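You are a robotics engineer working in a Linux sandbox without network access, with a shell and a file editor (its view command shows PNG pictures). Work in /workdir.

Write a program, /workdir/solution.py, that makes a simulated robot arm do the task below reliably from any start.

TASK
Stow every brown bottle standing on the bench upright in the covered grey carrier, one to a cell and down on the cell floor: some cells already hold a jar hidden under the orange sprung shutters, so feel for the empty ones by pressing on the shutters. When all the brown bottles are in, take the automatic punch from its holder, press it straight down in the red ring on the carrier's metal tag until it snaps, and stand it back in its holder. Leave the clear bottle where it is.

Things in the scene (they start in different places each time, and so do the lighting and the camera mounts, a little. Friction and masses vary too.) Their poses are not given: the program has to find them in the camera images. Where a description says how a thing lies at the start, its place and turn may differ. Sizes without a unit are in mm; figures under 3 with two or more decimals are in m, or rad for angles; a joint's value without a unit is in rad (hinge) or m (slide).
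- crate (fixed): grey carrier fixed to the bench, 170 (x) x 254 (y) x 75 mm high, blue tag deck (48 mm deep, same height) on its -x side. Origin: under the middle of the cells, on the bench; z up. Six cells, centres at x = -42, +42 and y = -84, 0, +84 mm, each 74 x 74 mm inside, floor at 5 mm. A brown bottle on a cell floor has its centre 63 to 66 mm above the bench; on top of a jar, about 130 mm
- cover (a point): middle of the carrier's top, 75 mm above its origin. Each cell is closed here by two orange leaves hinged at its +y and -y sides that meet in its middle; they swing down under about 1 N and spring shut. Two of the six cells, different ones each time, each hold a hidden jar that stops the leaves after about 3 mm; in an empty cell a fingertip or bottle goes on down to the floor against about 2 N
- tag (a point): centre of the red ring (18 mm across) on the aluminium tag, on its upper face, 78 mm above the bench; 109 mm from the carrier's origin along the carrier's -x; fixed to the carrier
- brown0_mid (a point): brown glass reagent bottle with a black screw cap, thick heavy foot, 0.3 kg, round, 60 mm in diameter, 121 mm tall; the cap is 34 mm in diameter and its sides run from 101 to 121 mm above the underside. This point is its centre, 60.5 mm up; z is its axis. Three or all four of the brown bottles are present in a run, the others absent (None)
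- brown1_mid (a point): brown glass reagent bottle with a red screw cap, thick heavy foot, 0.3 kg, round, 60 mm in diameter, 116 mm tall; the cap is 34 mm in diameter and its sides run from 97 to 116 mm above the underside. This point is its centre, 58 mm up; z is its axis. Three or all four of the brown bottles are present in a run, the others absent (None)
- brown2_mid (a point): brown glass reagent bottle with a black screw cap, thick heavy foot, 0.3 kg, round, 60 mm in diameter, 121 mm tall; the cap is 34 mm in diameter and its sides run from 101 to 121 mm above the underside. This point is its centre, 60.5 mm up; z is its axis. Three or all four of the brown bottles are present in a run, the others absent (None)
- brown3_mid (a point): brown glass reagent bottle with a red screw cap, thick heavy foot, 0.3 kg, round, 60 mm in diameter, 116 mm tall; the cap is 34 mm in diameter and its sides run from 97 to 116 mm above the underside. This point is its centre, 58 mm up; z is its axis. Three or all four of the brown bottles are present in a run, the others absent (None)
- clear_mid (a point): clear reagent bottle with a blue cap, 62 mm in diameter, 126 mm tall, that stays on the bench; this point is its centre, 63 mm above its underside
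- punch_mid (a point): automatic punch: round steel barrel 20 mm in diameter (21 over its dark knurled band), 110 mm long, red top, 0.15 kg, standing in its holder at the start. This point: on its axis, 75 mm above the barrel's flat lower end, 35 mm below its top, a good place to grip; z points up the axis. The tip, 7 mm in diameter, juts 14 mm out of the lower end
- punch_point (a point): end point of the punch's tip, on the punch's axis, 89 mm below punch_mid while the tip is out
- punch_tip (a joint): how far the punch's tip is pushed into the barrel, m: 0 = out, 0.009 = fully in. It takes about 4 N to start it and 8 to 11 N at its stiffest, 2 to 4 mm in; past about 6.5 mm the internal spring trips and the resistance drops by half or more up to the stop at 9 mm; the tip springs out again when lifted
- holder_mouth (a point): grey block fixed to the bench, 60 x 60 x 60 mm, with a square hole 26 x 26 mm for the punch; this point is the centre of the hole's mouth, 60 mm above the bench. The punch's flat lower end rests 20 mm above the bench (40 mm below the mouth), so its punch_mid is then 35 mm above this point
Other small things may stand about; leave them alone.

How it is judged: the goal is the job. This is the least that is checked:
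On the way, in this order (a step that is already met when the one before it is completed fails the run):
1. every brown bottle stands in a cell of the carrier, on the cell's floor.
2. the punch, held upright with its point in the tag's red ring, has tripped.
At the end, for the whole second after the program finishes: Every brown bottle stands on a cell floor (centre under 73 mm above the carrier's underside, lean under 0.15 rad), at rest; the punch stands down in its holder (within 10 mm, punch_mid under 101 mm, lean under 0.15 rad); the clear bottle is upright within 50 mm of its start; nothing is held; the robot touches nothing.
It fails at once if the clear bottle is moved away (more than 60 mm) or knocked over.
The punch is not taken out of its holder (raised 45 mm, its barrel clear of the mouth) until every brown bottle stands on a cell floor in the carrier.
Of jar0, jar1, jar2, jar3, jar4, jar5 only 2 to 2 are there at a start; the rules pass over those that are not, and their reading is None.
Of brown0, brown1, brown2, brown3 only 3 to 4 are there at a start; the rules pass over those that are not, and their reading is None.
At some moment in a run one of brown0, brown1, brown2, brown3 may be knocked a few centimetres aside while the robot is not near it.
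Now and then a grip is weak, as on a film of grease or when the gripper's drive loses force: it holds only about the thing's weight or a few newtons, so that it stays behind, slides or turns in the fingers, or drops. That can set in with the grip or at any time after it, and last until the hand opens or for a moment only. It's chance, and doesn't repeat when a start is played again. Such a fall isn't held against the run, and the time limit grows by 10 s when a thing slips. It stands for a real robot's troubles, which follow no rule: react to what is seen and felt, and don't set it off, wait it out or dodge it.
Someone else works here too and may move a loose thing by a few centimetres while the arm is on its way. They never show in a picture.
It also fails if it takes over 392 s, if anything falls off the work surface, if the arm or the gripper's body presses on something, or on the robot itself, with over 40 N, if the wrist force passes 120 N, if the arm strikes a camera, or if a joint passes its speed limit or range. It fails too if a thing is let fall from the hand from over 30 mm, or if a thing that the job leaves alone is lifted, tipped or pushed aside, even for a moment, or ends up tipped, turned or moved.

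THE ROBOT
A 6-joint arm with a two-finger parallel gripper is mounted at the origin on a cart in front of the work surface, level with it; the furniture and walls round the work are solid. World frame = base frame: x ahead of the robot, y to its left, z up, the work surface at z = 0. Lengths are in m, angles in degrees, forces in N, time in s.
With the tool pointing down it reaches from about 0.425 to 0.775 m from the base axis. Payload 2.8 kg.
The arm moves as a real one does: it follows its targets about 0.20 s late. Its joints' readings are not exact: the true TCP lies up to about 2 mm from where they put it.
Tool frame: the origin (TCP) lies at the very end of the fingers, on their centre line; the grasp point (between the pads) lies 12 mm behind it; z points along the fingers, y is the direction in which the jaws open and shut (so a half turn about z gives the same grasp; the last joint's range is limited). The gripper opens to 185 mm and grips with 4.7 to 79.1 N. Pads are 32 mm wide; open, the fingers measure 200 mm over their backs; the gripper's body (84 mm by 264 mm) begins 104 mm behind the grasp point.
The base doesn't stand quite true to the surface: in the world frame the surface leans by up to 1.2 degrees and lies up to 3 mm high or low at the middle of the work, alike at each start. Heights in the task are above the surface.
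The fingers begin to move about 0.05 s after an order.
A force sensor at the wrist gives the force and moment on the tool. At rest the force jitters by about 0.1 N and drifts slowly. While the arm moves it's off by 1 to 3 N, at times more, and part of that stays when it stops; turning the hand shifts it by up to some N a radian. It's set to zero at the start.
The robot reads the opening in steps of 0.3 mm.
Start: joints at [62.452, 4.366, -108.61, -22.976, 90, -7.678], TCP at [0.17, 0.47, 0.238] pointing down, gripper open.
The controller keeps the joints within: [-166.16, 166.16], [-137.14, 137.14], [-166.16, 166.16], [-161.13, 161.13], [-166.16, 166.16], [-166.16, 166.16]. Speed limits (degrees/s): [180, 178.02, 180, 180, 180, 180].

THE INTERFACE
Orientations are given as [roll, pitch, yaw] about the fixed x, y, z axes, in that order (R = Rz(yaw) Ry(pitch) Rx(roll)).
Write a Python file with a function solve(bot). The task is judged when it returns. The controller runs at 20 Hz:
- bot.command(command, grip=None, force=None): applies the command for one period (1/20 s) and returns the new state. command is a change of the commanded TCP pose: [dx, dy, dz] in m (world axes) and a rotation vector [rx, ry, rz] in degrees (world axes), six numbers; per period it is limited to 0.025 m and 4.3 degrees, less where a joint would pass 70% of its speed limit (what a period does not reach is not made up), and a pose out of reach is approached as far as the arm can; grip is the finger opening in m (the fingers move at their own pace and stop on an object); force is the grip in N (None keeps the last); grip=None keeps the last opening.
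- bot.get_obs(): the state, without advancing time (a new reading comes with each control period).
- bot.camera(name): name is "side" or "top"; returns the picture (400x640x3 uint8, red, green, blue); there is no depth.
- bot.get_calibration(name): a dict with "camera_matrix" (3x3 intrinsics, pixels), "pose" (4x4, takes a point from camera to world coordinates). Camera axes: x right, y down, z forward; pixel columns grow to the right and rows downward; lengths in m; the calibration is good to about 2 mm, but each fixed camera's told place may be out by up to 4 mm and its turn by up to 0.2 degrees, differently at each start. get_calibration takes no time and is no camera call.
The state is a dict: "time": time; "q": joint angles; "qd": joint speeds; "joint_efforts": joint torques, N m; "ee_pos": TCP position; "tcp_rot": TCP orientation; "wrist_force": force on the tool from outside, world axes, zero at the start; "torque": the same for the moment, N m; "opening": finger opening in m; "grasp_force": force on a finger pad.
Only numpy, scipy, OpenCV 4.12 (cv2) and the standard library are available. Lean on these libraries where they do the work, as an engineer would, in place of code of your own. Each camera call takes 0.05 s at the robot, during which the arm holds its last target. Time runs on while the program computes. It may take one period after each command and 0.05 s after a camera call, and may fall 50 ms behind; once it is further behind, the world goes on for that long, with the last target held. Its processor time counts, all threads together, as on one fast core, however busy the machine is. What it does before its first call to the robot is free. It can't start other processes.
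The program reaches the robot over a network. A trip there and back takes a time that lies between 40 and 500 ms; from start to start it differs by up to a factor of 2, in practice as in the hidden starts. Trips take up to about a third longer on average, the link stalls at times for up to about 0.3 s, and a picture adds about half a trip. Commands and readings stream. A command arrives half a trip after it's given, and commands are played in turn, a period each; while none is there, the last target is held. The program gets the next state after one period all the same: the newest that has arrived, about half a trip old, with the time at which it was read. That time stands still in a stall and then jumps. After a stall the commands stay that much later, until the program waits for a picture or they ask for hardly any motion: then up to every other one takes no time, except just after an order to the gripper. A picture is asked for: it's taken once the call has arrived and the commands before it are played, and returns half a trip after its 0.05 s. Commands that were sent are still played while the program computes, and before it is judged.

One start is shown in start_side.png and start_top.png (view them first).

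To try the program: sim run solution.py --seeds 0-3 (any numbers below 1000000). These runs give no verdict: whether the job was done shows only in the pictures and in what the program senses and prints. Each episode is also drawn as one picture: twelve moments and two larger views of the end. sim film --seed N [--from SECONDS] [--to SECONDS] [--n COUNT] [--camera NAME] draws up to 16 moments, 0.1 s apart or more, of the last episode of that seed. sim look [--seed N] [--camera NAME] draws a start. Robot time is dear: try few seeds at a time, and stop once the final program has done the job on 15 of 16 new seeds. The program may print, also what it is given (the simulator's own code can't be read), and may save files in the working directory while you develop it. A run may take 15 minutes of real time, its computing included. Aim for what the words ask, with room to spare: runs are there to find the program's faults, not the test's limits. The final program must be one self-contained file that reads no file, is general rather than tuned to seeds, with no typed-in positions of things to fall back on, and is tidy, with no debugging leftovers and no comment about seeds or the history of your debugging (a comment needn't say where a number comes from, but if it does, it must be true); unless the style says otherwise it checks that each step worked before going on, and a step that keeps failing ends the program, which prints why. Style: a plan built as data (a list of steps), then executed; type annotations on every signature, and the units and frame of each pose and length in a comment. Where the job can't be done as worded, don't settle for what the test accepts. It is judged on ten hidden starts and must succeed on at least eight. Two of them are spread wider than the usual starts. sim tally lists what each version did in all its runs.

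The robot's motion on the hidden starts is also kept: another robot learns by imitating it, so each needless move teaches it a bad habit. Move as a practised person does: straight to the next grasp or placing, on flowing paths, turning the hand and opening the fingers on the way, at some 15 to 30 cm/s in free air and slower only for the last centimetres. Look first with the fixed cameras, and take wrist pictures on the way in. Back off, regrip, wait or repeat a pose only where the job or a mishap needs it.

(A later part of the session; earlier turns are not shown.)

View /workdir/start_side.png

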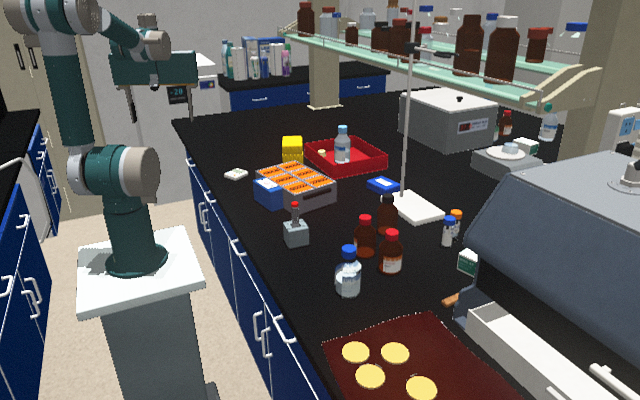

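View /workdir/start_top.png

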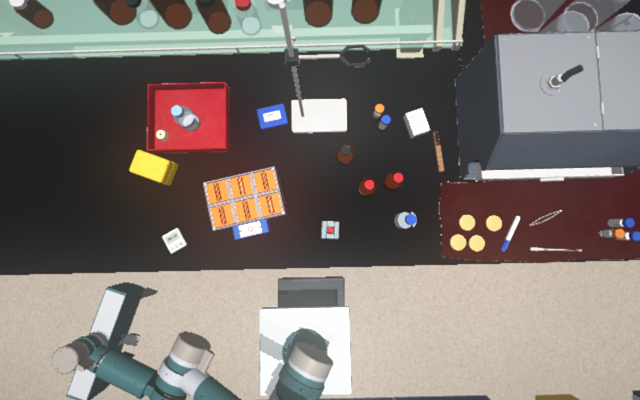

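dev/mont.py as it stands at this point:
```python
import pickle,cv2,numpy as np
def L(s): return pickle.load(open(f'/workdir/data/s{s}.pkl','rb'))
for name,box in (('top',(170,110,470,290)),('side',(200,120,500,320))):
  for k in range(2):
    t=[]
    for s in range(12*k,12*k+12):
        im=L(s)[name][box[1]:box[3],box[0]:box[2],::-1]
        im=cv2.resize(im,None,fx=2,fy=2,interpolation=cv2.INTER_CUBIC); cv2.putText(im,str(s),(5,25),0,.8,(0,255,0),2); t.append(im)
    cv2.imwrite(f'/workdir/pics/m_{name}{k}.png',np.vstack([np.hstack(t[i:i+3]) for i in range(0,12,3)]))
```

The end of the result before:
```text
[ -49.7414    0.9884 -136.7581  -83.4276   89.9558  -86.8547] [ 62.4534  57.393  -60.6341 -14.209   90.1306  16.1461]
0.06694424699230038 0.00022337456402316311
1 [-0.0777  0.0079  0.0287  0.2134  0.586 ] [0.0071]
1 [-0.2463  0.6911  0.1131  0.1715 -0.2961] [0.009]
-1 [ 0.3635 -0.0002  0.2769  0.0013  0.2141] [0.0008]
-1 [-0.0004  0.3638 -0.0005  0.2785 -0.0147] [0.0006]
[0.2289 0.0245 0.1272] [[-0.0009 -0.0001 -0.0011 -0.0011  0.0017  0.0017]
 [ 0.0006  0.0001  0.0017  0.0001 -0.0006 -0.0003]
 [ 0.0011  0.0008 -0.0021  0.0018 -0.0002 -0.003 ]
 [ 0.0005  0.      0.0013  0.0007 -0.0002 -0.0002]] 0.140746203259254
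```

```bash
cd /workdir; python3 - <<'E'
import numpy as np
P=np.array([[.45,.3,-.0058],[.66,.26,-.0048],[.68,-.28,.0029],[.35,-.31,.0026]])
A=np.c_[np.ones(4),P[:,:2]];x=np.linalg.lstsq(A,P[:,2],rcond=None)[0];print(x,A@x-P[:,2])
E
cat > solution.py <<'E'
"""Stow the brown bottles in the carrier's empty cells, then punch the carrier's tag.

Units are m, rad, N and s unless a comment says otherwise.  Every position, pose
and force is in the BENCH frame unless a comment says "world" or "px" (picture
coordinates).  The bench frame is the world frame tipped to lie on the bench:
x ahead of the robot, y to its left, z the height above the bench.
"""
from __future__ import annotations

import itertools
from collections import Counter, deque
from collections.abc import Callable, Sequence
from dataclasses import dataclass
from functools import partial
from typing import Any

import cv2
import numpy as np
from numpy.typing import ArrayLike, NDArray
from scipy.spatial.transform import Rotation, Slerp

cv2.setNumThreads(1)

Array = NDArray[np.floating]
Image = NDArray[np.uint8]

# The bench's lean under the base is the same at each start; it was measured by touch.
BENCH_ROTATION = Rotation.from_rotvec([-0.0141, -0.0027, 0.0])  # bench to world
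BENCH_ORIGIN = np.array([0.0, 0.0, -0.0028])                    # m, world
UP = np.array([0.0, 0.0, 1.0])

# Robot.
PERIOD = 0.05                   # s
CRUISE = 0.26                   # m/s in free air
ACCELERATION = 0.55             # m/s^2
INNER_REACH = 0.41              # m from the base axis
PLATE_HALF = (0.0245, 0.1272)   # m, white plate on the gripper's back, along tool x and y
PLATE_HEIGHT = 0.229            # m of that plate above the TCP

# Carrier; x and y in the carrier's frame.  The cells are in the order they are tried:
# each is next to the one before, and those furthest from the bottles come first.
CELLS = np.array([[0.042, 0.084], [-0.042, 0.084], [-0.042, 0.0],
                  [0.042, 0.0], [0.042, -0.084], [-0.042, -0.084]])  # m
TAG = np.array([-0.109, 0.0])   # m
CARRIER_TOP = 0.075             # m
CELL_FLOOR = 0.005              # m
TAG_TOP = 0.078                 # m
JARS = 2

# Bottles.
BODY_RADIUS = 0.030             # m
CAP_RADIUS = 0.017              # m
CLEAR_TOP = 0.126               # m
BOTTLE_OPENING = 0.075          # m, on the way down round a cap
BOTTLE_GRIP = 14.0              # N: carries a bottle, yet lets it slide if it meets something hard

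# Punch; heights as it stands in its holder.
PUNCH_RADIUS = 0.010            # m
PUNCH_TOP = 0.130               # m
PUNCH_POINT = 0.006             # m
PUNCH_GRASP = 0.083             # m, TCP height that puts the pads at punch_mid
HOLDER_TOP = 0.060              # m
PUNCH_OPENING = 0.055           # m
PUNCH_GRIP = 25.0               # N

HOVER = 0.166                   # m, TCP height at which the empty hand passes over everything
MAX_FAILURES = 4                # of any one step


class Mishap(Exception):
    """A step did not work; the message says what was seen or felt."""


class Lost(Mishap):
    """The held thing is no longer between the fingers."""


def turn(yaw: float) -> Array:
    """2x2 rotation by yaw (rad) about z."""
    return np.array([[np.cos(yaw), -np.sin(yaw)], [np.sin(yaw), np.cos(yaw)]])


def at(xy: ArrayLike, z: float) -> Array:
    """The point at height z (m) over xy (m)."""
    return np.array([xy[0], xy[1], z])


def distance(a: Array, b: Array) -> float:
    """Horizontal distance (m) between two points."""
    return float(np.linalg.norm(a[:2] - b[:2]))


# ---------------------------------------------------------------- vision

@dataclass(frozen=True)
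class Cap:
    """The cap that tells the two sorts of brown bottle apart."""
    colour: str
    low: float  # m above the bottle's underside
    top: float  # m above the bottle's underside


BLACK_CAP = Cap("black", 0.101, 0.121)
RED_CAP = Cap("red", 0.097, 0.116)


@dataclass(eq=False)
class Bottle:
    cap: Cap
    xy: Array  # m, as the top camera has it


@dataclass
class Camera:
    matrix: Array  # 3x3 intrinsics, px
    pose: Array    # 4x4, camera to bench, m

    @classmethod
    def from_robot(cls, bot: Any, name: str) -> Camera:
        calibration = bot.get_calibration(name)
        bench = np.eye(4)
        bench[:3, :3], bench[:3, 3] = BENCH_ROTATION.as_matrix(), BENCH_ORIGIN
        return cls(np.array(calibration["camera_matrix"], float),
                   np.linalg.solve(bench, calibration["pose"]))

    def project(self, points: Array) -> Array:
        """Points (m) to px."""
        rays = (points - self.pose[:3, 3]) @ self.pose[:3, :3] @ self.matrix.T
        return rays[..., :2] / rays[..., 2:]

    def unproject(self, pixel: ArrayLike, height: float) -> Array:
        """The xy (m) at which a pixel's ray is at the given height (m)."""
        ray = self.pose[:3, :3] @ np.linalg.solve(self.matrix, [*pixel, 1.0])
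        return (self.pose[:3, 3] + ray * (height - self.pose[2, 3]) / ray[2])[:2]

    def round_outline(self, xy: Array, rings: Sequence[tuple[float, float]]) -> Array:
        """Outline (px) of an upright round thing made of (height, radius) rings (m)."""
        angles = np.linspace(0, 2 * np.pi, 40, endpoint=False)
        circle = np.c_[np.cos(angles), np.sin(angles), np.zeros_like(angles)]
        points = np.vstack([at(xy, z) + radius * circle for z, radius in rings])
        return cv2.convexHull(self.project(points).astype(np.float32))[:, 0]

    def box_outline(self, centre: Array, yaw: float, half: tuple[float, float]) -> Array:
        """Outline (px) of a level rectangle with the given half sides (m)."""
        corners = np.array([[1, 1], [-1, 1], [-1, -1], [1, -1]]) * half @ turn(yaw).T
        return self.project(centre + np.c_[corners, np.zeros(4)]).astype(np.float32)


def excess(image: Image, channel: int, over: int) -> Array:
    """One colour channel less another, which glare and shadow change little."""
    return image[..., channel].astype(np.float32) - image[..., over]


def edges_of(outline: Array, spacing: float = 1.0) -> Array:
    """Rows of [u, v, outward normal] (px) spaced evenly round a convex outline."""
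    sides = np.roll(outline, -1, axis=0) - outline
    lengths = np.linalg.norm(sides, axis=1)
    ends = np.cumsum(lengths)
    arcs = np.arange(spacing / 2, ends[-1], spacing)
    index = np.searchsorted(ends, arcs)
    tangents = sides[index] / lengths[index, None]
    points = outline[index] + tangents * (arcs - ends[index] + lengths[index])[:, None]
    normals = tangents[:, ::-1] * [1, -1]
    normals *= np.sign(np.sum(normals * (points - outline.mean(axis=0)), axis=1))[:, None]
    return np.hstack([points, normals])


def depth_inside(edges: Array, outline: Array) -> Array:
    """How far (px) each edge point lies inside an outline."""
    return np.array([cv2.pointPolygonTest(outline, (u, v), True) for u, v in edges[:, :2].tolist()])


def square_grid(radius: float, step: float) -> Array:
    ticks = np.arange(-radius, radius + step / 2, step)
    return np.stack(np.meshgrid(ticks, ticks), axis=-1).reshape(-1, 2)


def edge_scores(feature: Array, edges: Array, shifts: Array, contrast: float) -> Array:
    """For each shift (px), how well the feature steps down across the edges, -1 to 1."""
    points = (shifts[:, None] + edges[:, :2]).astype(np.float32)
    normals = edges[:, 2:].astype(np.float32)
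    step = (cv2.remap(feature, points - normals, None, cv2.INTER_LINEAR)
            - cv2.remap(feature, points + normals, None, cv2.INTER_LINEAR)) / contrast
    return (step / np.sqrt(1 + step ** 2)).mean(axis=1)


def match_edges(feature: Array, edges: Array, shifts: Array, contrast: float) -> tuple[Array, float]:
    """The best of the shifts (px), refined to a fraction of a pixel, and its score."""
    best = shifts[np.argmax(edge_scores(feature, edges, shifts, contrast))]
    fine = best + square_grid(1.25, 0.25)
    scores = edge_scores(feature, edges, fine, contrast)
    weights = np.maximum(scores - scores.max() + 0.04 * abs(scores.max()), 1e-9)
    return weights @ fine / weights.sum(), float(scores.max())


def locate(camera: Camera, feature: Array, edges: Array, anchor: Array,
           radius: int, contrast: float) -> tuple[Array, float]:
    """Where (xy, m) the anchor point of a thing lies once its edges are slid up to
    radius (px) to fit the picture, and the fit's score."""
    shift, score = match_edges(feature, edges, square_grid(radius, 1), contrast)
    return camera.unproject(camera.project(anchor) + shift, anchor[2]), score


def bottle_edges(camera: Camera, cap: Cap, xy: Array, base: float = 0.0) -> Array:
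    """Edges (px) across which redness falls, for a bottle standing at height base (m)."""
    low = base + cap.low
    body = camera.round_outline(xy, [(base + 0.004, 0.0295), (low - 0.028, 0.0295),
                                     (low - 0.018, 0.026), (low - 0.009, CAP_RADIUS)])
    lid = camera.round_outline(xy, [(low, CAP_RADIUS), (base + cap.top, CAP_RADIUS)])
    body_edges, lid_edges = edges_of(body, 1.5), edges_of(lid)
    if cap is BLACK_CAP:  # it shows only as a hole in the brown
        lid_edges = lid_edges[depth_inside(lid_edges, body) > 1] * [1, 1, -1, -1]
    return np.vstack([body_edges[depth_inside(body_edges, lid) < -1.5], lid_edges])


def locate_bottle(camera: Camera, redness: Array, cap: Cap, xy: Array,
                  radius: int, base: float = 0.0) -> tuple[Array, float]:
    """An upright bottle's xy (m) within radius (px) of a guess, and the fit's score."""
    for reach in (radius, 1):
        xy, score = locate(camera, redness, bottle_edges(camera, cap, xy, base),
                           at(xy, base + cap.low), reach, 20)
    return xy, score


def in_workspace(xy: Array) -> bool:
    return bool(xy[0] > 0.25 and 0.36 < np.linalg.norm(xy) < 0.82)


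def peaks(response: Array, least: float) -> Array:
    """Local maxima (u, v in px) of a map that exceed the given level."""
    found = (response == cv2.dilate(response, np.ones((11, 11)))) & (response > least)
    return np.argwhere(found)[:, ::-1]


def find_bottles(camera: Camera, image: Image) -> list[Bottle]:
    """The brown bottles standing on the bench in a top picture, best match first."""
    redness = excess(image, 0, 1)
    brown = np.clip(cv2.morphologyEx(redness, cv2.MORPH_TOPHAT, np.ones((35, 35))) / 25, 0, 1)
    blobs = cv2.GaussianBlur(brown, (0, 0), 6) - cv2.GaussianBlur(brown, (0, 0), 12)
    matches = []
    for u, v in peaks(blobs, 0.12):
        guess = camera.unproject((u, v), 0.04)
        if in_workspace(guess):
            patch = cv2.getRectSubPix(redness, (15, 15), (float(u), float(v)))
            cap = RED_CAP if patch.max() > 120 else BLACK_CAP
            xy, score = locate_bottle(camera, redness, cap, guess, 5)
            if score > 0.55:
                matches.append((score, Bottle(cap, xy)))
    bottles: list[Bottle] = []
    for _, bottle in sorted(matches, key=lambda match: -match[0]):
        if all(distance(bottle.xy, other.xy) > BODY_RADIUS for other in bottles):
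            bottles.append(bottle)
    return bottles


def find_coloured_top(camera: Camera, colour: Array, image: Image, radius: float, height: float,
                      contrast: float) -> Array | None:
    """The xy (m) of a coloured round top of the given radius and height (m) that has a
    pale thing all round it, as the punch has its holder and the blue cap its bottle."""
    paleness = image.min(axis=2).astype(np.float32)
    sigma = 0.7 * radius * camera.matrix[0, 0] / (camera.pose[2, 3] - height)  # px
    blobs = cv2.GaussianBlur(colour, (0, 0), sigma) - cv2.GaussianBlur(colour, (0, 0), 2 * sigma)
    best_score, best = 0.5, None
    for pixel in peaks(blobs, 0.2 * contrast):
        guess = camera.unproject(pixel, height)
        if not in_workspace(guess):
            continue
        rim = camera.round_outline(guess, [(0.05, 0.024)])
        if np.median(cv2.remap(paleness, rim[None], None, cv2.INTER_LINEAR)) < 95:
            continue
        outline = camera.round_outline(guess, [(height - 0.012, radius), (height, radius)])
        xy, score = locate(camera, colour, edges_of(outline), at(guess, height), 2, contrast)
        if score > best_score:
            best_score, best = score, xy
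    return best


def find_punch(camera: Camera, image: Image) -> Array | None:
    return find_coloured_top(camera, excess(image, 0, 1), image, PUNCH_RADIUS, PUNCH_TOP, 80)


def find_clear_bottle(camera: Camera, image: Image) -> Array | None:
    return find_coloured_top(camera, excess(image, 2, 0), image, CAP_RADIUS, CLEAR_TOP, 60)


def find_carrier(camera: Camera, image: Image) -> tuple[Array, float] | None:
    """The carrier's origin (xy, m) and yaw (rad), from its six orange shutters."""
    orange = cv2.inRange(cv2.cvtColor(image, cv2.COLOR_RGB2HSV), (8, 90, 150), (32, 255, 255))
    orange = cv2.morphologyEx(orange, cv2.MORPH_CLOSE, np.ones((7, 7)))
    for contour in cv2.findContours(orange, cv2.RETR_EXTERNAL, cv2.CHAIN_APPROX_SIMPLE)[0]:
        if cv2.contourArea(contour) < 1500:
            continue
        corners = np.float32([camera.unproject(pixel, CARRIER_TOP) for pixel in contour[:, 0]])
        centre, sides, degrees = cv2.minAreaRect(corners)
        if np.allclose(sorted(sides), (0.158, 0.242), atol=0.02):
            break
    else:
        return None
    origin, yaw = np.array(centre), np.radians(degrees + 90 * (sides[0] > sides[1]))
    warmth = excess(image, 0, 2)
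    for _ in range(2):
        cells = [at(xy, CARRIER_TOP) for xy in origin + CELLS @ turn(yaw).T]
        seen = np.array([locate(camera, warmth, edges_of(camera.box_outline(cell, yaw, (0.036, 0.036)), 2),
                                cell, 3, 100)[0] for cell in cells])
        origin = seen.mean(axis=0)
        moments = CELLS.T @ (seen - origin)
        yaw = np.arctan2(moments[0, 1] - moments[1, 0], np.trace(moments))

    def deck_blueness(heading: float) -> float:
        deck = camera.project(at(origin + turn(heading) @ TAG, CARRIER_TOP))
        return -float(np.percentile(cv2.getRectSubPix(warmth, (35, 35), tuple(deck)), 5))

    return origin, float(max(yaw, yaw + np.pi, key=deck_blueness))


class Registration:
    """Maps positions between the top camera and the arm, which disagree by some mm.
    Each sighting of the gripper's white plate refines a small shift, turn and scale."""
    PRIOR = np.array([0.004, 0.004, 0.002, 0.003])  # spread of shift x, y (m), turn (rad), scale

    def __init__(self, camera: Camera) -> None:
        self.camera = camera
        self.information = np.diag(self.PRIOR ** -2)
        self.evidence = np.zeros(4)

    def _basis(self, xy: Array) -> Array:
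        x, y = xy[:2] - self.camera.pose[:2, 3]
        return np.array([[1, 0, -y, x], [0, 1, x, y]])

    def _error(self, xy: Array) -> Array:
        return self._basis(xy) @ np.linalg.solve(self.information, self.evidence)

    def to_arm(self, xy: Array) -> Array:
        return xy[:2] - self._error(xy)

    def to_camera(self, xy: Array) -> Array:
        return xy[:2] + self._error(xy)

    def sight_hand(self, image: Image, tcp: Array, yaw: float, spread: float) -> None:
        """Use a top picture of the hand at rest; spread (m) is the sighting's uncertainty."""
        plate = tcp + PLATE_HEIGHT * UP
        edges = edges_of(self.camera.box_outline(plate, yaw, PLATE_HALF))
        edges = edges[np.linalg.norm(edges[:, :2] - self.camera.project(plate), axis=1) > 20]
        ends = np.abs(edges[:, 2:] @ edges[0, 2:]) > 0.5
        if ends.mean() > 0.5:
            ends = ~ends
        edges = np.vstack([edges, edges[ends]])  # the short ends count twice
        seen, score = locate(self.camera, image[..., 0].astype(np.float32), edges, plate, 5, 120)
        print(f"   hand {tcp.round(3)} err {((seen - tcp[:2]) * 1000).round(1)} score {score:.2f}")  #DBG
        if score > 0.3:
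            basis = self._basis(tcp) / spread
            self.information += basis.T @ basis
            self.evidence += basis.T @ (seen - tcp[:2]) / spread
E
cat > dev/t4.py <<'E'
import pickle,sys,time; sys.path.insert(0,'/workdir')
from solution import *
np.set_printoptions(precision=3,suppress=True,linewidth=200)
class B:
    def __init__(s,d): s.d=d
    def get_calibration(s,n): return s.d[n+'_cal']
tiles=[]
for s in range(24):
    d=pickle.load(open(f'/workdir/data/s{s}.pkl','rb'))
    top=Camera.from_robot(B(d),'top');im=d['top']
    t=time.time();c=find_carrier(top,im);b=find_bottles(top,im);p=find_punch(top,im);cl=find_clear_bottle(top,im);t=time.time()-t
    r=Registration(top);tcp=BENCH_ROTATION.inv().apply(d['obs']['ee_pos']-BENCH_ORIGIN)
    print(s,c[0],round(np.degrees(c[1]),1),len(b),p,cl,round(t,3),end='');r.sight_hand(im,tcp,np.radians(70.13),.003)
    row=[]
    for pt in (at(c[0]+turn(c[1])@TAG,TAG_TOP),at(p,PUNCH_TOP),at(cl,CLEAR_TOP)):
        u=top.project(pt);x=cv2.resize(cv2.getRectSubPix(im,(25,25),tuple(u)),None,fx=6,fy=6,interpolation=2)[...,::-1].copy();cv2.drawMarker(x,(75,75),(0,200,0),0,12);row.append(x)
    tiles.append(np.hstack(row))
cv2.imwrite('/workdir/pics/a.png',np.vstack([np.hstack(tiles[i:i+4]) for i in range(0,24,4)]))
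E
python3 dev/t4.py
```

View /workdir/pics/a.png

```text
[-0.00253554  0.0021578  -0.01414839] [-9.04388123e-06  1.00302106e-05 -6.68174894e-06  5.69541961e-06]
0 [0.67  0.148] 167.7 4 [ 0.605 -0.072] [ 0.505 -0.381] 0.064   hand [0.17  0.466 0.247] err [ 3.5 -1.9] score 0.52
1 [0.493 0.279] 11.3 4 [ 0.413 -0.087] [ 0.682 -0.069] 0.059   hand [0.17  0.466 0.247] err [-2.5 -0. ] score 0.55
2 [0.528 0.198] 349.7 4 [ 0.448 -0.17 ] [ 0.679 -0.08 ] 0.058   hand [0.17  0.466 0.247] err [ 2.4 -1.5] score 0.57
3 [0.612 0.169] 2.2 4 [ 0.501 -0.035] [ 0.609 -0.113] 0.057   hand [0.17  0.466 0.247] err [-0.6 -6.3] score 0.55
4 [0.682 0.194] 169.2 3 [ 0.491 -0.024] [ 0.607 -0.238] 0.054   hand [0.17  0.466 0.247] err [-1.4 -2.9] score 0.38
5 [0.665 0.259] 354.5 4 [0.508 0.01 ] [ 0.462 -0.354] 0.054   hand [0.17  0.466 0.247] err [ 1.2 -4.1] score 0.59
6 [0.533 0.14 ] 357.0 4 [ 0.435 -0.116] [ 0.512 -0.376] 0.056   hand [0.17  0.466 0.247] err [-1.4 -4.6] score 0.60
7 [0.618 0.117] 353.2 3 [ 0.512 -0.147] [ 0.576 -0.371] 0.055   hand [0.17  0.466 0.247] err [-1.  -4.9] score 0.46
8 [0.65  0.153] 187.2 3 [0.45 0.02] [ 0.549 -0.228] 0.053   hand [0.17  0.466 0.247] err [ 0.1 -3.5] score 0.51
9 [0.598 0.188] 6.9 4 [ 0.597 -0.032] [ 0.689 -0.158] 0.059   hand [0.17  0.466 0.247] err [ 5.8 -1.5] score 0.56
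10 [0.514 0.178] 351.1 4 [ 0.526 -0.035] [ 0.542 -0.217] 0.06   hand [0.17  0.466 0.247] err [ 0.3 -2.4] score 0.53
11 [0.521 0.278] 348.1 3 [ 0.543 -0.126] [ 0.622 -0.404] 0.058   hand [0.17  0.466 0.247] err [-4.9 -4.9] score 0.46
12 [0.506 0.204] 351.7 4 [ 0.464 -0.149] [ 0.64  -0.031] 0.056   hand [0.17  0.466 0.247] err [ 0.8 -1.1] score 0.56
13 [0.599 0.181] 353.9 3 [ 0.485 -0.131] [ 0.476 -0.233] 0.057   hand [0.17  0.466 0.247] err [ 1.1 -2.2] score 0.53
14 [0.539 0.232] 9.2 3 [ 0.506 -0.073] [ 0.539 -0.258] 0.058   hand [0.17  0.466 0.247] err [-3.6  0.6] score 0.37
15 [0.537 0.167] 348.5 4 [ 0.475 -0.13 ] [ 0.699 -0.166] 0.06   hand [0.17  0.466 0.247] err [-1.8 -0.4] score 0.58
16 [0.631 0.178] 356.2 4 [ 0.605 -0.124] [ 0.586 -0.242] 0.055   hand [0.17  0.466 0.247] err [-2.2 -6.1] score 0.58
17 [0.665 0.171] 176.6 3 [ 0.414 -0.105] [ 0.502 -0.248] 0.056   hand [0.17  0.466 0.247] err [-2.9 -2.3] score 0.49
18 [0.497 0.239] 349.5 4 [ 0.61  -0.166] [ 0.627 -0.263] 0.065   hand [0.17  0.466 0.247] err [ 2.1 -1.8] score 0.55
19 [0.617 0.194] 349.0 3 [ 0.428 -0.059] [ 0.649 -0.378] 0.059   hand [0.17  0.466 0.247] err [ 0.8 -0.7] score 0.52
20 [0.537 0.075] 0.7 3 [ 0.442 -0.128] [ 0.456 -0.295] 0.053   hand [0.17  0.466 0.247] err [-2.4 -6.6] score 0.43
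21 [0.604 0.185] 349.6 4 [ 0.592 -0.082] [ 0.486 -0.376] 0.059   hand [0.17  0.466 0.247] err [0.2 2.4] score 0.53
22 [0.543 0.146] 3.8 4 [ 0.432 -0.142] [ 0.7   -0.139] 0.058   hand [0.17  0.466 0.247] err [-1.2 -3.3] score 0.58
23 [0.606 0.213] 350.1 3 [ 0.498 -0.172] [ 0.634 -0.392] 0.057   hand [0.17  0.466 0.247] err [ 1.8 -4.8] score 0.53
```

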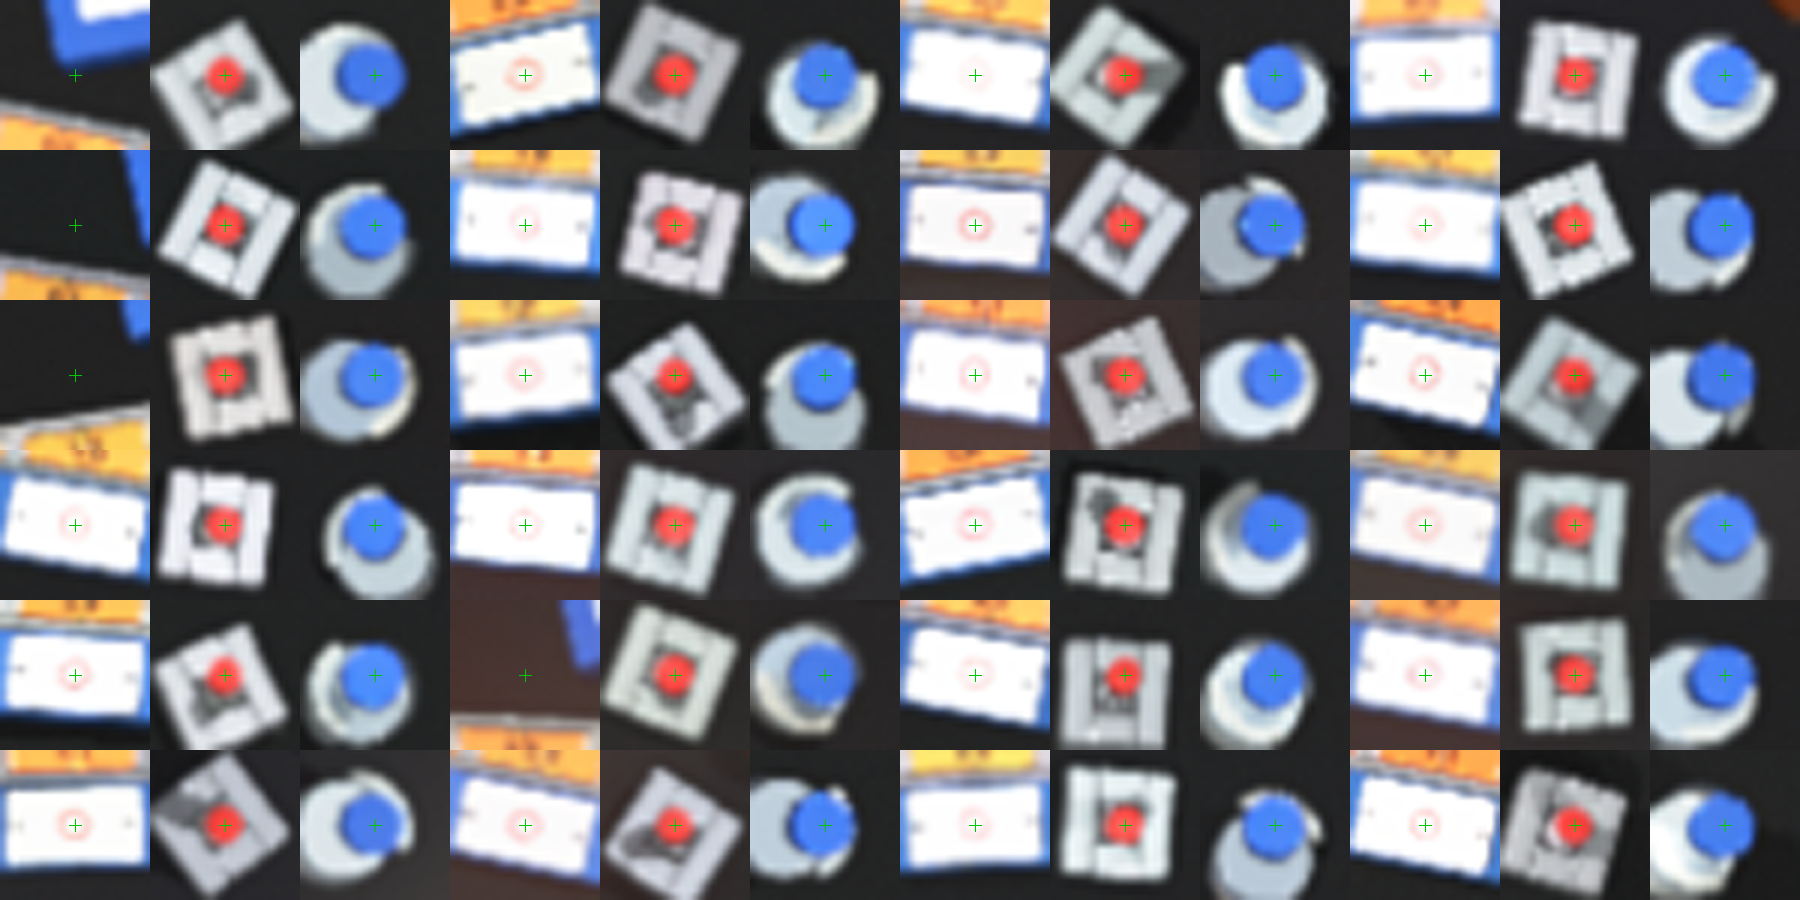

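```bash
cd /workdir; python3 - <<'E'
s=open('solution.py').read()
s=s.replace("[-0.0141, -0.0027, 0.0])  # bench","[-0.0141, -0.0022, 0.0])  # bench").replace("-0.0028])  ","-0.0025])  ")
a=s.index("    def deck_blueness");b=s.index("class Registration")
s=s[:a]+'''    def deck_likeness(heading: float) -> float:
        """High if there is a white tag between two blue ends where the deck should be."""
        spots = origin + (TAG + [[0, -0.044], [0, -0.02], [0, 0.02], [0, 0.044]]) @ turn(heading).T
        pixels = camera.project(np.c_[spots, np.full(4, CARRIER_TOP)]).astype(np.float32)
        red, _, blue = cv2.remap(image, pixels[None], None, cv2.INTER_LINEAR)[0].T.astype(float)
        return float(min(blue) + min(red[1:3]) + min((blue - red)[[0, 3]]))

    return origin, float(max(yaw, yaw + np.pi, key=deck_likeness))


'''+s[b:]
a=s.index("    def sight_hand")
s=s[:a]+'''    def sight_hand(self, image: Image, tcp: Array, attitude: Rotation, spread: float) -> None:
        """Use a top picture of the hand at rest; spread (m) is the sighting's uncertainty."""
        plate = tcp - attitude.apply(PLATE_HEIGHT * UP)
        outline = self.camera.box_outline(plate, attitude.as_euler("xyz")[2], PLATE_HALF)
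        edges = edges_of(outline)
        radial = edges[:, :2] - self.camera.project(plate)
        clear_of_wrist = np.linalg.norm(radial, axis=1) > 20
        on_ends = np.sum(radial * edges[:, 2:], axis=1) > 20
        edges = np.vstack([edges[clear_of_wrist], edges[on_ends]])  # the short ends count twice
        seen, score = locate(self.camera, image[..., 0].astype(np.float32), edges, plate, 5, 120)
        print(f"   hand {tcp.round(3)} err {((seen - plate[:2]) * 1000).round(1)} pred {(self._error(plate)*1000).round(1)} score {score:.2f}")  #DBG
        if score > 0.3:
            basis = self._basis(plate) / spread
            self.information += basis.T @ basis
            self.evidence += basis.T @ (seen - plate[:2]) / spread


# ---------------------------------------------------------------- paths

@dataclass(frozen=True)
class Obstacle:
    """An upright cylinder that a carried thing's axis keeps out of, or its lower end above."""
    xy: Array      # m
    radius: float  # m
    top: float     # m


def rounded(corners: Sequence[Array], cut: float) -> Array:
    """Points (m) along a polyline whose corners are rounded off over up to cut (m)."""
    points = [np.asarray(corners[0])]
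    for corner in corners[1:]:
        if np.linalg.norm(corner - points[-1]) > 1e-6:
            points.append(np.asarray(corner))
    path = [points[0][None]]
    t = np.linspace(0, 1, 16)[:, None]
    for i in range(1, len(points) - 1):
        ends = []
        for j in (i - 1, i + 1):
            leg = points[j] - points[i]
            share = 1.0 if j in (0, len(points) - 1) else 0.5
            ends.append(points[i] + leg * min(share, cut / np.linalg.norm(leg)))
        path.append((1 - t) ** 2 * ends[0] + 2 * t * (1 - t) * points[i] + t ** 2 * ends[1])
    return np.vstack([*path, points[-1]])


def resample(path: Array, spacing: float) -> Array:
    """The path (m) as points evenly spaced at about the given spacing (m)."""
    arcs = np.r_[0, np.cumsum(np.linalg.norm(np.diff(path, axis=0), axis=1))]
    even = np.linspace(0, arcs[-1], max(3, int(arcs[-1] / spacing) + 1))
    return np.column_stack([np.interp(even, arcs, column) for column in path.T])


def within_reach(path: Array) -> bool:
    """Whether the hand, pointing down, gets to every point (m) with the elbow still bent."""
    radii = np.linalg.norm(path[:, :2], axis=1)
    inner = min(INNER_REACH, radii[0] - 0.002, radii[-1] - 0.002)
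    return bool(radii.min() > inner and np.hypot(radii - 0.217, path[:, 2] + 0.015).max() < 0.636)


def plan_route(start: Array, goal: Array, hang: float, obstacles: Sequence[Obstacle]) -> Array:
    """A short, rounded TCP path (m) that leaves start upward and comes down on goal, with
    a thing whose lower end hangs the given length (m) below the TCP clear of the obstacles."""
    span = distance(start, goal)
    across = np.cross(UP, goal - start) / max(span, 1e-6)
    least = max(start[2], goal[2]) + 0.012
    highest = max([least, *(obstacle.top + hang + 0.015 for obstacle in obstacles)])
    routes = []
    for leave, arrive, swerve in itertools.product(
            np.linspace(start[2] + 0.04, highest + 0.02, 5), np.linspace(goal[2] + 0.012, highest, 3),
            (0.0, 0.04, -0.04, 0.08, -0.08, 0.13, -0.13)):
        first, last = at(start, leave), at(goal, arrive)
        corners = [start, first, (first + last) / 2 + swerve * across, last, goal]
        length = np.linalg.norm(np.diff(corners, axis=0), axis=1).sum()
        routes += [(length + penalty, corners, cut) for cut, penalty in ((0.3, 0), (0.05, 0.05), (0.015, 0.15))]
    centres = np.array([obstacle.xy for obstacle in obstacles])
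    radii, tops = np.array([[obstacle.radius, obstacle.top] for obstacle in obstacles]).T
    for end in (start, goal):  # a thing that is already close need only come no closer
        gaps = np.linalg.norm(centres - end[:2], axis=1)
        radii = np.where(end[2] - hang < tops, np.minimum(radii, gaps - 0.004), radii)
    for _, corners, cut in sorted(routes, key=lambda route: route[0]):
        path = resample(rounded(corners, cut), 0.008)
        gaps = np.linalg.norm(path[:, None, :2] - centres, axis=2)
        if not np.any((gaps < radii) & (path[:, 2:] - hang < tops)) and within_reach(path):
            return rounded(corners, cut)
    raise Mishap("no clear path within reach")


def time_path(path: Array, speed: float, slow_start: float, slow_end: float, slow: float) -> Array:
    """One point (m) per period along the path, from rest to rest, at up to speed (m/s), and
    at the slow speed (m/s) over the first slow_start and the last slow_end (m) of it."""
    points = resample(path, 0.001)
    steps = np.diff(points, axis=0)
    lengths = np.maximum(np.linalg.norm(steps, axis=1), 1e-9)
    arcs = np.r_[0, np.cumsum(lengths)]
    bends = np.linalg.norm(np.diff(steps / lengths[:, None], axis=0), axis=1) / lengths[1:]
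    bends = np.maximum(cv2.GaussianBlur(bends, (0, 0), 4).ravel(), 1e-6)
    limits = np.r_[0, np.minimum(speed, np.sqrt(ACCELERATION / bends)), 0]
    limits = np.where((arcs < slow_start) | (arcs > arcs[-1] - slow_end), np.minimum(limits, slow), limits)
    gain = 2 * ACCELERATION * arcs
    speeds = np.sqrt(np.maximum(np.minimum(
        np.minimum.accumulate(limits ** 2 - gain) + gain,
        np.minimum.accumulate((limits ** 2 + gain)[::-1])[::-1] - gain), 0))
    times = np.r_[0, np.cumsum(2 * lengths / np.maximum(speeds[1:] + speeds[:-1], 1e-6))]
    ticks = np.linspace(0, times[-1], int(np.ceil(times[-1] / PERIOD)) + 1)[1:]
    return np.column_stack([np.interp(ticks, times, column) for column in points.T])


def pointing_down(xy: Array) -> Rotation:
    """The hand's attitude over xy (m): fingers down, jaws across the line from the base."""
    return Rotation.from_euler("xyz", [np.pi, 0, np.arctan2(xy[1], xy[0])])


# ---------------------------------------------------------------- arm

Watch = Callable[[], bool]


class Arm:
    """Streams TCP targets in the bench frame and keeps the latest readings."""

    def __init__(self, bot: Any) -> None:
        self.bot = bot
        self.forces: deque[float] = deque(maxlen=5)  # N, upward, recent
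        self.held_width: float | None = None         # m, of the thing in the hand
        self._read(bot.get_obs())
        self.target = self.position.copy()           # m, last commanded TCP position
        self.velocity = np.zeros(3)                  # m per period, last commanded
        self.attitude = BENCH_ROTATION.inv() * Rotation.from_euler("xyz", self.state["tcp_rot"], degrees=True)

    def _read(self, state: dict[str, Any]) -> None:
        self.state = state
        self.position = BENCH_ROTATION.inv().apply(state["ee_pos"] - BENCH_ORIGIN)  # m, as read
        self.opening = float(state["opening"])                                      # m
        self.force = float(state["wrist_force"][2])                                 # N, upward
        self.forces.append(self.force)

    def send(self, target: Array, attitude: Rotation, grip: float | None = None,
             force: float | None = None) -> None:
        """Command one period: TCP target (m), attitude, opening (m) and grip force (N)."""
        self.velocity = target - self.target
        twist = (attitude * self.attitude.inv()).as_rotvec(degrees=True)
        command = np.r_[BENCH_ROTATION.apply(self.velocity), BENCH_ROTATION.apply(twist)]
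        self.target, self.attitude = target, attitude
        self._read(self.bot.command(command.tolist(), grip=grip, force=force))
        if self.held_width is not None and self.opening < 0.6 * self.held_width:
            self.held_width = None
            where = self.position
            self.brake()
            raise Lost(f"it slipped out of the fingers near {where.round(3)}")

    def brake(self) -> None:
        """Come smoothly to rest."""
        periods = int(np.linalg.norm(self.velocity) / (2 * ACCELERATION * PERIOD ** 2))
        for step in np.linspace(self.velocity, 0, periods + 1, endpoint=False)[1:]:
            self.send(self.target + step, self.attitude)

    def follow(self, path: Sequence[Array], speed: float = CRUISE, slow_start: float = 0.0,
               slow_end: float = 0.0, slow: float = 0.05, grip: float | None = None,
               attitude: Rotation | None = None, stop: Watch | None = None) -> bool:
        """Move from the present target through the points (m), turning on the way to the
        attitude (by default pointing down).  Returns whether stop() cut the move short."""
        points = time_path(np.vstack([self.target, *path]), speed, slow_start, slow_end, slow)
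        level = np.cumsum(np.linalg.norm(np.diff(np.vstack([self.target, points])[:, :2], axis=0), axis=1))
        progress = level / level[-1] if level[-1] > 0.02 else np.linspace(0, 1, len(points) + 1)[1:]
        final = pointing_down(points[-1]) if attitude is None else attitude
        attitudes = Slerp([0, 1], Rotation.concatenate([self.attitude, final]))(progress)
        for i, point in enumerate(points):
            self.send(point, attitudes[i], grip if i == 0 else None)
            if stop is not None and stop():
                return True
        return False

    def wait_for(self, condition: Watch, timeout: float = 2.5) -> bool:
        """Hold still until the readings meet the condition, for at most timeout (s)."""
        for _ in range(round(timeout / PERIOD)):
            if condition():
                return True
            self.send(self.target, self.attitude)
        return condition()

    def arrived(self) -> bool:
        """Whether the readings have caught up with the last target's height."""
        return bool(abs(self.position[2] - self.target[2] - 0.0007) < 0.0005)

    def order_grip(self, opening: float, force: float | None = None) -> None:
        self.held_width = None
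        self.send(self.target, self.attitude, opening, force)

    def confirm_grip(self, width: float) -> None:
        """Wait for the closing fingers, and check that they hold a thing of that width (m)."""
        self.wait_for(lambda: self.state["grasp_force"] > 2 and self.opening < width + 0.002
                      or self.opening < 0.6 * width)
        if abs(self.opening - width) > 0.006:
            raise Mishap(f"the fingers closed to {self.opening * 1000:.0f} mm, not {width * 1000:.0f}")
        self.held_width = width

    def feel(self, free_above: float, limit: float) -> Watch:
        """A test for an upward push of more than limit (N), counted from the force read
        while the TCP was still above the height free_above (m)."""
        baseline = float(np.median(self.forces))

        def pushed() -> bool:
            nonlocal baseline
            if self.position[2] > free_above:
                baseline = float(np.median(self.forces))
            return self.force - baseline > limit
        return pushed


# ---------------------------------------------------------------- the job

class Job:
    """What is known of the scene, and the steps that act on it."""

    def __init__(self, bot: Any) -> None:
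        self.bot = bot
        self.arm = Arm(bot)
        self.top, self.side = Camera.from_robot(bot, "top"), Camera.from_robot(bot, "side")
        self.registration = Registration(self.top)
        self.side_offset = np.zeros(2)        # px from where the side camera should see things
        self.bottles: list[Bottle] = []       # on the bench
        self.held: Bottle | None = None
        self.grasp = np.zeros(3)              # m, TCP position at which the held thing was gripped
        self.stowed: dict[int, Bottle] = {}   # by cell
        self.jars: set[int] = set()           # cells
        self.carrier, self.carrier_yaw = np.zeros(2), 0.0  # m and rad, as the top camera has it
        self.punch, self.clear = np.zeros(2), np.zeros(2)  # m, as the top camera has them
        self.punch_hang = 0.0                 # m from the TCP down to the punch's point

    # -- looking

    def survey(self) -> None:
        """Find everything with the fixed cameras before the arm moves."""
        image = self.bot.camera("top")
        carrier, punch = find_carrier(self.top, image), find_punch(self.top, image)
        clear, self.bottles = find_clear_bottle(self.top, image), find_bottles(self.top, image)[:4]
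        if carrier is None or punch is None or clear is None or len(self.bottles) < 3:
            raise Mishap("the top camera does not show all the things")
        (self.carrier, self.carrier_yaw), self.punch, self.clear = carrier, punch, clear
        self.registration.sight_hand(image, self.arm.target, self.arm.attitude, 0.003)
        self.align_side_camera(excess(self.bot.camera("side"), 0, 1))
        print("carrier", self.carrier.round(3), round(np.degrees(self.carrier_yaw)), "punch", self.punch.round(3), "clear", self.clear.round(3), [(b.cap.colour, b.xy.round(3).tolist()) for b in self.bottles], self.side_offset.round(1))  #DBG

    def align_side_camera(self, redness: Array) -> None:
        """Turn the side camera's pose so that it sees the bottles where the top one does."""
        edges = np.vstack([bottle_edges(self.side, bottle.cap, bottle.xy) for bottle in self.bottles])
        shift, _ = match_edges(redness, edges, square_grid(9, 1), 20)
        self.side.matrix[:2, 2] += shift
        self.side_offset = shift

    def look_at_rest(self) -> Image:
        """Take a top picture while the fingers work, and register the hand from it."""
        image = self.bot.camera("top")
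        self.registration.sight_hand(image, self.arm.target, self.arm.attitude, 0.001)
        return image

    def update_bench(self, image: Image) -> None:
        """Follow loose things that have been moved; those the arm hides keep their place."""
        seen = [bottle for bottle in find_bottles(self.top, image) if not self.over_carrier(bottle.xy)]
        pairs = [(distance(old.xy, new.xy), old, new) for old in self.bottles for new in seen if old.cap is new.cap]
        matched: set[Bottle] = set()
        for gap, old, new in sorted(pairs, key=lambda pair: pair[0]):
            if gap < 0.08 and not matched & {old, new}:
                matched |= {old, new}
                if gap > 0.005:
                    print("   top: moved", old.xy.round(3), new.xy.round(3))  #DBG
                    old.xy = new.xy
        clear = find_clear_bottle(self.top, image)
        if clear is not None and distance(clear, self.clear) < 0.08:
            self.clear = clear

    def sight_from_side(self, bottle: Bottle) -> tuple[Array, float]:
        """Where the side camera now sees the bottle (xy, m), and the fit's score."""
        redness = excess(self.bot.camera("side"), 0, 1)
        anchor = at(bottle.xy, bottle.cap.low)
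        places = bottle.xy + square_grid(0.06, 0.003)
        for other in [self.clear, self.punch, *(other.xy for other in self.bottles if other is not bottle)]:
            places = places[np.linalg.norm(places - other, axis=1) > 0.045]
        shifts = self.side.project(np.c_[places, np.full(len(places), anchor[2])]) - self.side.project(anchor)
        shift, _ = match_edges(redness, bottle_edges(self.side, bottle.cap, bottle.xy), shifts, 20)
        guess = self.side.unproject(self.side.project(anchor) + shift, anchor[2])
        return locate_bottle(self.side, redness, bottle.cap, guess, 1)

    # -- the layout

    def on_carrier(self, spot: Array) -> Array:
        """The arm's xy (m) for a spot (m) in the carrier's frame."""
        return self.registration.to_arm(self.carrier + turn(self.carrier_yaw) @ spot)

    def over_carrier(self, xy: Array) -> bool:
        return bool(np.all(np.abs((xy - self.carrier) @ turn(self.carrier_yaw)) < (0.085, 0.127)))

    def obstacles(self, radius: float, headroom: float, with_punch: bool = True) -> list[Obstacle]:
        """The scene, grown for a carried thing of that radius (m) and the headroom (m)."""
        to_arm = self.registration.to_arm
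        things = [(to_arm(bottle.xy), 0.075, bottle.cap.top) for bottle in self.bottles]
        things += [(to_arm(self.clear), 0.075, CLEAR_TOP), (to_arm(self.punch), 0.055, HOLDER_TOP)]
        things += [(to_arm(self.punch), 0.03, PUNCH_TOP)] * with_punch
        things += [(self.on_carrier(CELLS[cell]), 0.045, CELL_FLOOR + bottle.cap.top)
                   for cell, bottle in self.stowed.items()]
        obstacles = [Obstacle(xy, reach + radius, top + headroom) for xy, reach, top in things]
        return obstacles + [Obstacle(self.on_carrier(spot), 0.075 + radius, TAG_TOP + headroom)
                            for spot in (*CELLS, TAG)]

    def way_to(self, xy: Array) -> list[Array]:
        """The empty hand's path (m): up out of where it is, and over to hover above xy."""
        start, goal = self.arm.target, at(xy, HOVER)
        corners = [start] if start[2] > HOVER - 0.01 else [at(start, max(start[2], 0.135)), at(start, HOVER + 0.01)]
        middle = (corners[-1] + goal) / 2
        if distance(start, goal) > 0.1:
            line = np.linspace(start, goal, 20)
            middle[:2] *= 1 + 2 * max(0.0, INNER_REACH / np.linalg.norm(line[:, :2], axis=1).min() - 1)
        return list(rounded([*corners, middle, goal], 0.4))

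    # -- bottles

    def pick_bottle(self) -> None:
        """Grip the bottle nearest the carrier by its cap, after a last look from above it."""
        arm, to_arm = self.arm, self.registration.to_arm
        bottle = min(self.bottles, key=lambda bottle: distance(bottle.xy, self.carrier))
        arm.follow(self.way_to(to_arm(bottle.xy)), grip=BOTTLE_OPENING if not self.stowed else None)
        arm.order_grip(BOTTLE_OPENING)
        seen, score = self.sight_from_side(bottle)
        print(f"   t {arm.state['time']:.1f} side {bottle.cap.colour} {bottle.xy.round(3)} {((seen - bottle.xy) * 1000).round(1)} {score:.2f}")  #DBG
        if score < 0.4:
            raise Mishap("the bottle is no longer where it was")
        if distance(seen, bottle.xy) > 0.008:
            bottle.xy = seen
        self.grasp = at(to_arm(bottle.xy), bottle.cap.low - 0.002)
        path = rounded([arm.target, at(self.grasp, HOVER - 0.005), at(self.grasp, 0.135)], 0.05)
        arm.follow([*path, self.grasp], speed=0.15, slow_end=0.012)
        arm.order_grip(0.0, BOTTLE_GRIP)
        self.held = bottle
        self.bottles.remove(bottle)
        self.update_bench(self.look_at_rest())
        arm.confirm_grip(2 * CAP_RADIUS)

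    def in_hand(self, xy: Array, place: Array) -> Array:
        """How far (xy, m) off the TCP the thing gripped at xy is when the hand is over place.
        The jaws centre it across the pads but not along them."""
        along = self.grasp[:2] / np.linalg.norm(self.grasp[:2])
        return float((self.registration.to_arm(xy) - self.grasp[:2]) @ along) * place / np.linalg.norm(place)

    def stow_bottle(self) -> None:
        """Press the held bottle on one shutter after another until one gives way."""
        arm, bottle = self.arm, self.held
        hang = self.grasp[2]
        for cell in range(len(CELLS)):
            if cell in self.stowed or cell in self.jars:
                continue
            centre = self.on_carrier(CELLS[cell])
            xy = centre - self.in_hand(bottle.xy, centre)
            start = arm.target + 0.006 * UP
            if self.over_carrier(arm.target[:2]):
                start = at(start, TAG_TOP + 0.012 + hang)
            headroom = 0.01 if self.over_carrier(arm.target[:2]) else 0.02
            entry = at(xy, TAG_TOP + headroom + 0.001 + hang)
            route = plan_route(start, entry, hang, self.obstacles(BODY_RADIUS, headroom))
            pushed = arm.feel(CARRIER_TOP + 0.004 + hang, 4.5)
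            probe = at(xy, 0.068 + hang)
            if not arm.follow([*route, probe], slow_end=0.012, slow=0.03, stop=pushed):
                arm.wait_for(lambda: pushed() or arm.arrived())
            arm.wait_for(lambda: False, 0.5)  #DBG
            if pushed():
                print(f"   t {arm.state['time']:.1f} jar in cell {cell}")  #DBG
                self.jars.add(cell)
                continue
            arm.follow([at(xy, CELL_FLOOR - 0.002 + hang)], speed=0.10, slow_end=0.01, slow=0.025)
            arm.wait_for(lambda: False, 1.0)  #DBG
            print(f"   t {arm.state['time']:.1f} release in cell {cell}")  #DBG
            arm.order_grip(0.06)
            self.stowed[cell], self.held = bottle, None
            self.update_bench(self.look_at_rest())
            arm.wait_for(lambda: arm.opening > 0.045)
            return
        raise Mishap("no empty cell")

    # -- the punch

    def take_punch(self) -> None:
        arm = self.arm
        self.grasp = at(self.registration.to_arm(self.punch), PUNCH_GRASP)
        over = self.way_to(self.grasp)
        arm.follow([*over, self.grasp], slow_end=0.015, grip=PUNCH_OPENING)
        arm.order_grip(0.0, PUNCH_GRIP)
        self.look_at_rest()
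        arm.confirm_grip(2 * PUNCH_RADIUS)
        self.punch_hang = PUNCH_GRASP - PUNCH_POINT

    def punch_tag(self) -> None:
        arm, hang = self.arm, self.punch_hang
        tag = self.on_carrier(TAG)
        xy = tag - self.in_hand(self.punch, tag)
        route = plan_route(at(arm.target, HOLDER_TOP + 0.021 + hang), at(xy, TAG_TOP + 0.021 + hang), hang,
                           self.obstacles(PUNCH_RADIUS, 0.02, with_punch=False))
        arm.follow([*route, at(xy, TAG_TOP + 0.003 + hang)], slow_start=0.01, slow_end=0.01)
        print(f"   t {arm.state['time']:.1f} press")  #DBG
        arm.follow([at(xy, TAG_TOP - 0.0095 + hang)], speed=0.006)
        arm.wait_for(lambda: False, 1.0)  #DBG

    def return_punch(self) -> None:
        arm, hang = self.arm, self.punch_hang
        route = plan_route(at(arm.target, TAG_TOP + 0.021 + hang), at(self.grasp, HOLDER_TOP + 0.021 + hang), hang,
                           self.obstacles(PUNCH_RADIUS, 0.02, with_punch=False))
        arm.follow([*route, at(self.grasp, HOLDER_TOP - 0.02 + hang)], slow_end=0.02, slow=0.03)
        arm.follow([self.grasp], speed=0.06, slow_end=0.005, slow=0.02)
        arm.wait_for(lambda: False, 1.0)  #DBG
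        arm.order_grip(PUNCH_OPENING)
        arm.wait_for(lambda: arm.opening > 0.03)
        arm.follow([at(self.grasp, HOVER + 0.01)])


def solve(bot: Any) -> None:
    job = Job(bot)
    job.survey()
    for _ in list(job.bottles):
        job.pick_bottle()
        job.stow_bottle()
    job.take_punch()
    job.punch_tag()
    job.return_punch()
'''
open('solution.py','w').write(s)
E
cat > dev/rec_tail.py <<'E'

_solve=solve
def solve(bot):
    import pickle,hashlib,traceback
    class P:
        def __init__(s): s.log=[];s.pics=[];s.sum=np.zeros(3)
        def get_obs(s): return bot.get_obs()
        def get_calibration(s,n): return bot.get_calibration(n)
        def camera(s,n):
            im=bot.camera(n); s.pics.append((n,len(s.log),im)); return im
        def command(s,c,grip=None,force=None):
            o=bot.command(c,grip=grip,force=force); s.sum=s.sum+c[:3]; s.log.append((s.sum,grip,o)); return o
    p=P(); o0=bot.get_obs(); cal={n:bot.get_calibration(n) for n in('top','side')}
    try: _solve(p)
    except Exception: print(traceback.format_exc())
    p.camera('top');p.camera('side')
    h=hashlib.md5(cal['top']['pose'].tobytes()).hexdigest()[:6]
    pickle.dump(dict(log=p.log,pics=p.pics,o0=o0,cal=cal),open(f'/workdir/data/run_{h}.pkl','wb'));print('saved',h)
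E
cat > dev/run.sh <<'E'
cd /workdir; cat solution.py dev/rec_tail.py > dev/rec.py; sim run dev/rec.py --seeds $1 > dev/last.log; cat dev/last.log >> dev/all.log
python3 - <<'P'
import re,os
t=open('/workdir/dev/last.log').read()
for blk in re.split(r'\n(?=seed \d+: )',t):
    m=re.match(r'seed (\d+):.*?saved (\w+)',blk,re.S)
    if m: os.rename(f'/workdir/data/run_{m[2]}.pkl',f'/workdir/data/r{m[1]}.pkl')
print(t)
P
E
cat > dev/tr.py <<'E'
import pickle,sys; sys.path.insert(0,'/workdir')
from solution import *
np.set_printoptions(precision=1,suppress=True,linewidth=200,floatmode='fixed')
d=pickle.load(open(f'/workdir/data/r{sys.argv[1]}.pkl','rb'));a,b=map(float,sys.argv[2:4]);k=int(sys.argv[4]) if len(sys.argv)>4 else 1
for s,g,o in [x for x in d['log'] if a<=x[2]['time']<=b][::k]:
    B=lambda p:BENCH_ROTATION.inv().apply(p-BENCH_ORIGIN)*1000
    print('%.2f'%o['time'],B(d['o0']['ee_pos']+s),B(o['ee_pos']),o['wrist_force'],'%.1f %.1f'%(o['opening']*1000,o['grasp_force']),g if g is not None else '')
E
bash dev/run.sh 3
```

```text
seed 3: ran (8.48 s)
  peaks (forces smoothed over 0.04 s; joint_speed as a share of its limit): {'wrist_N': 4.53, 'joint_speed': 0.24}; upsets: ['brown0 was moved 25 mm at 5.2 s']
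  printed:
       hand [0.17  0.466 0.246] err [-1.5 -3.5] pred [0. 0.] score 0.55
    carrier [0.612 0.169] 2 punch [ 0.501 -0.035] clear [ 0.609 -0.113] [('red', [0.549, -0.262]), ('red', [0.468, -0.151]), ('black', [0.685, -0.166]), ('black', [0.542, -0.411])] [-0.4  0.1]
       t 4.1 side black [ 0.685 -0.166] [-1.  -2.3] 0.82
       hand [ 0.686 -0.165  0.099] err [ 1.5 -1.8] pred [-1.  -1.9] score 0.65
       top: moved [ 0.542 -0.411] [ 0.53  -0.389]
    Traceback (most recent call last):
      File "/workdir/dev/rec.py", line 776, in solve
        try: _solve(p)
             ~~~~~~^^^
      File "/workdir/dev/rec.py", line 759, in solve
        job.stow_bottle()
        ~~~~~~~~~~~~~~~^^
      File "/workdir/dev/rec.py", line 702, in stow_bottle
        if not arm.follow([*route, probe], slow_end=0.012, slow=0.03, stop=pushed):
               ~~~~~~~~~~^^^^^^^^^^^^^^^^^^^^^^^^^^^^^^^^^^^^^^^^^^^^^^^^^^^^^^^^^
      File "/workdir/dev/rec.py", line 509, in follow
        self.send(point, attitudes[i], grip if i == 0 else None)
        ~~~~~~~~~^^^^^^^^^^^^^^^^^^^^^^^^^^^^^^^^^^^^^^^^^^^^^^^
      File "/workdir/dev/rec.py", line 490, in send
        raise Lost(f"it slipped out of the fingers near {where.round(3)}")
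    program.Lost: it slipped out of the fingers near [ 0.69  -0.157  0.123]
    
    saved 35a3b9
seed 3 drawn, picture: /workdir/pics/film_29_3.png
1 run
```

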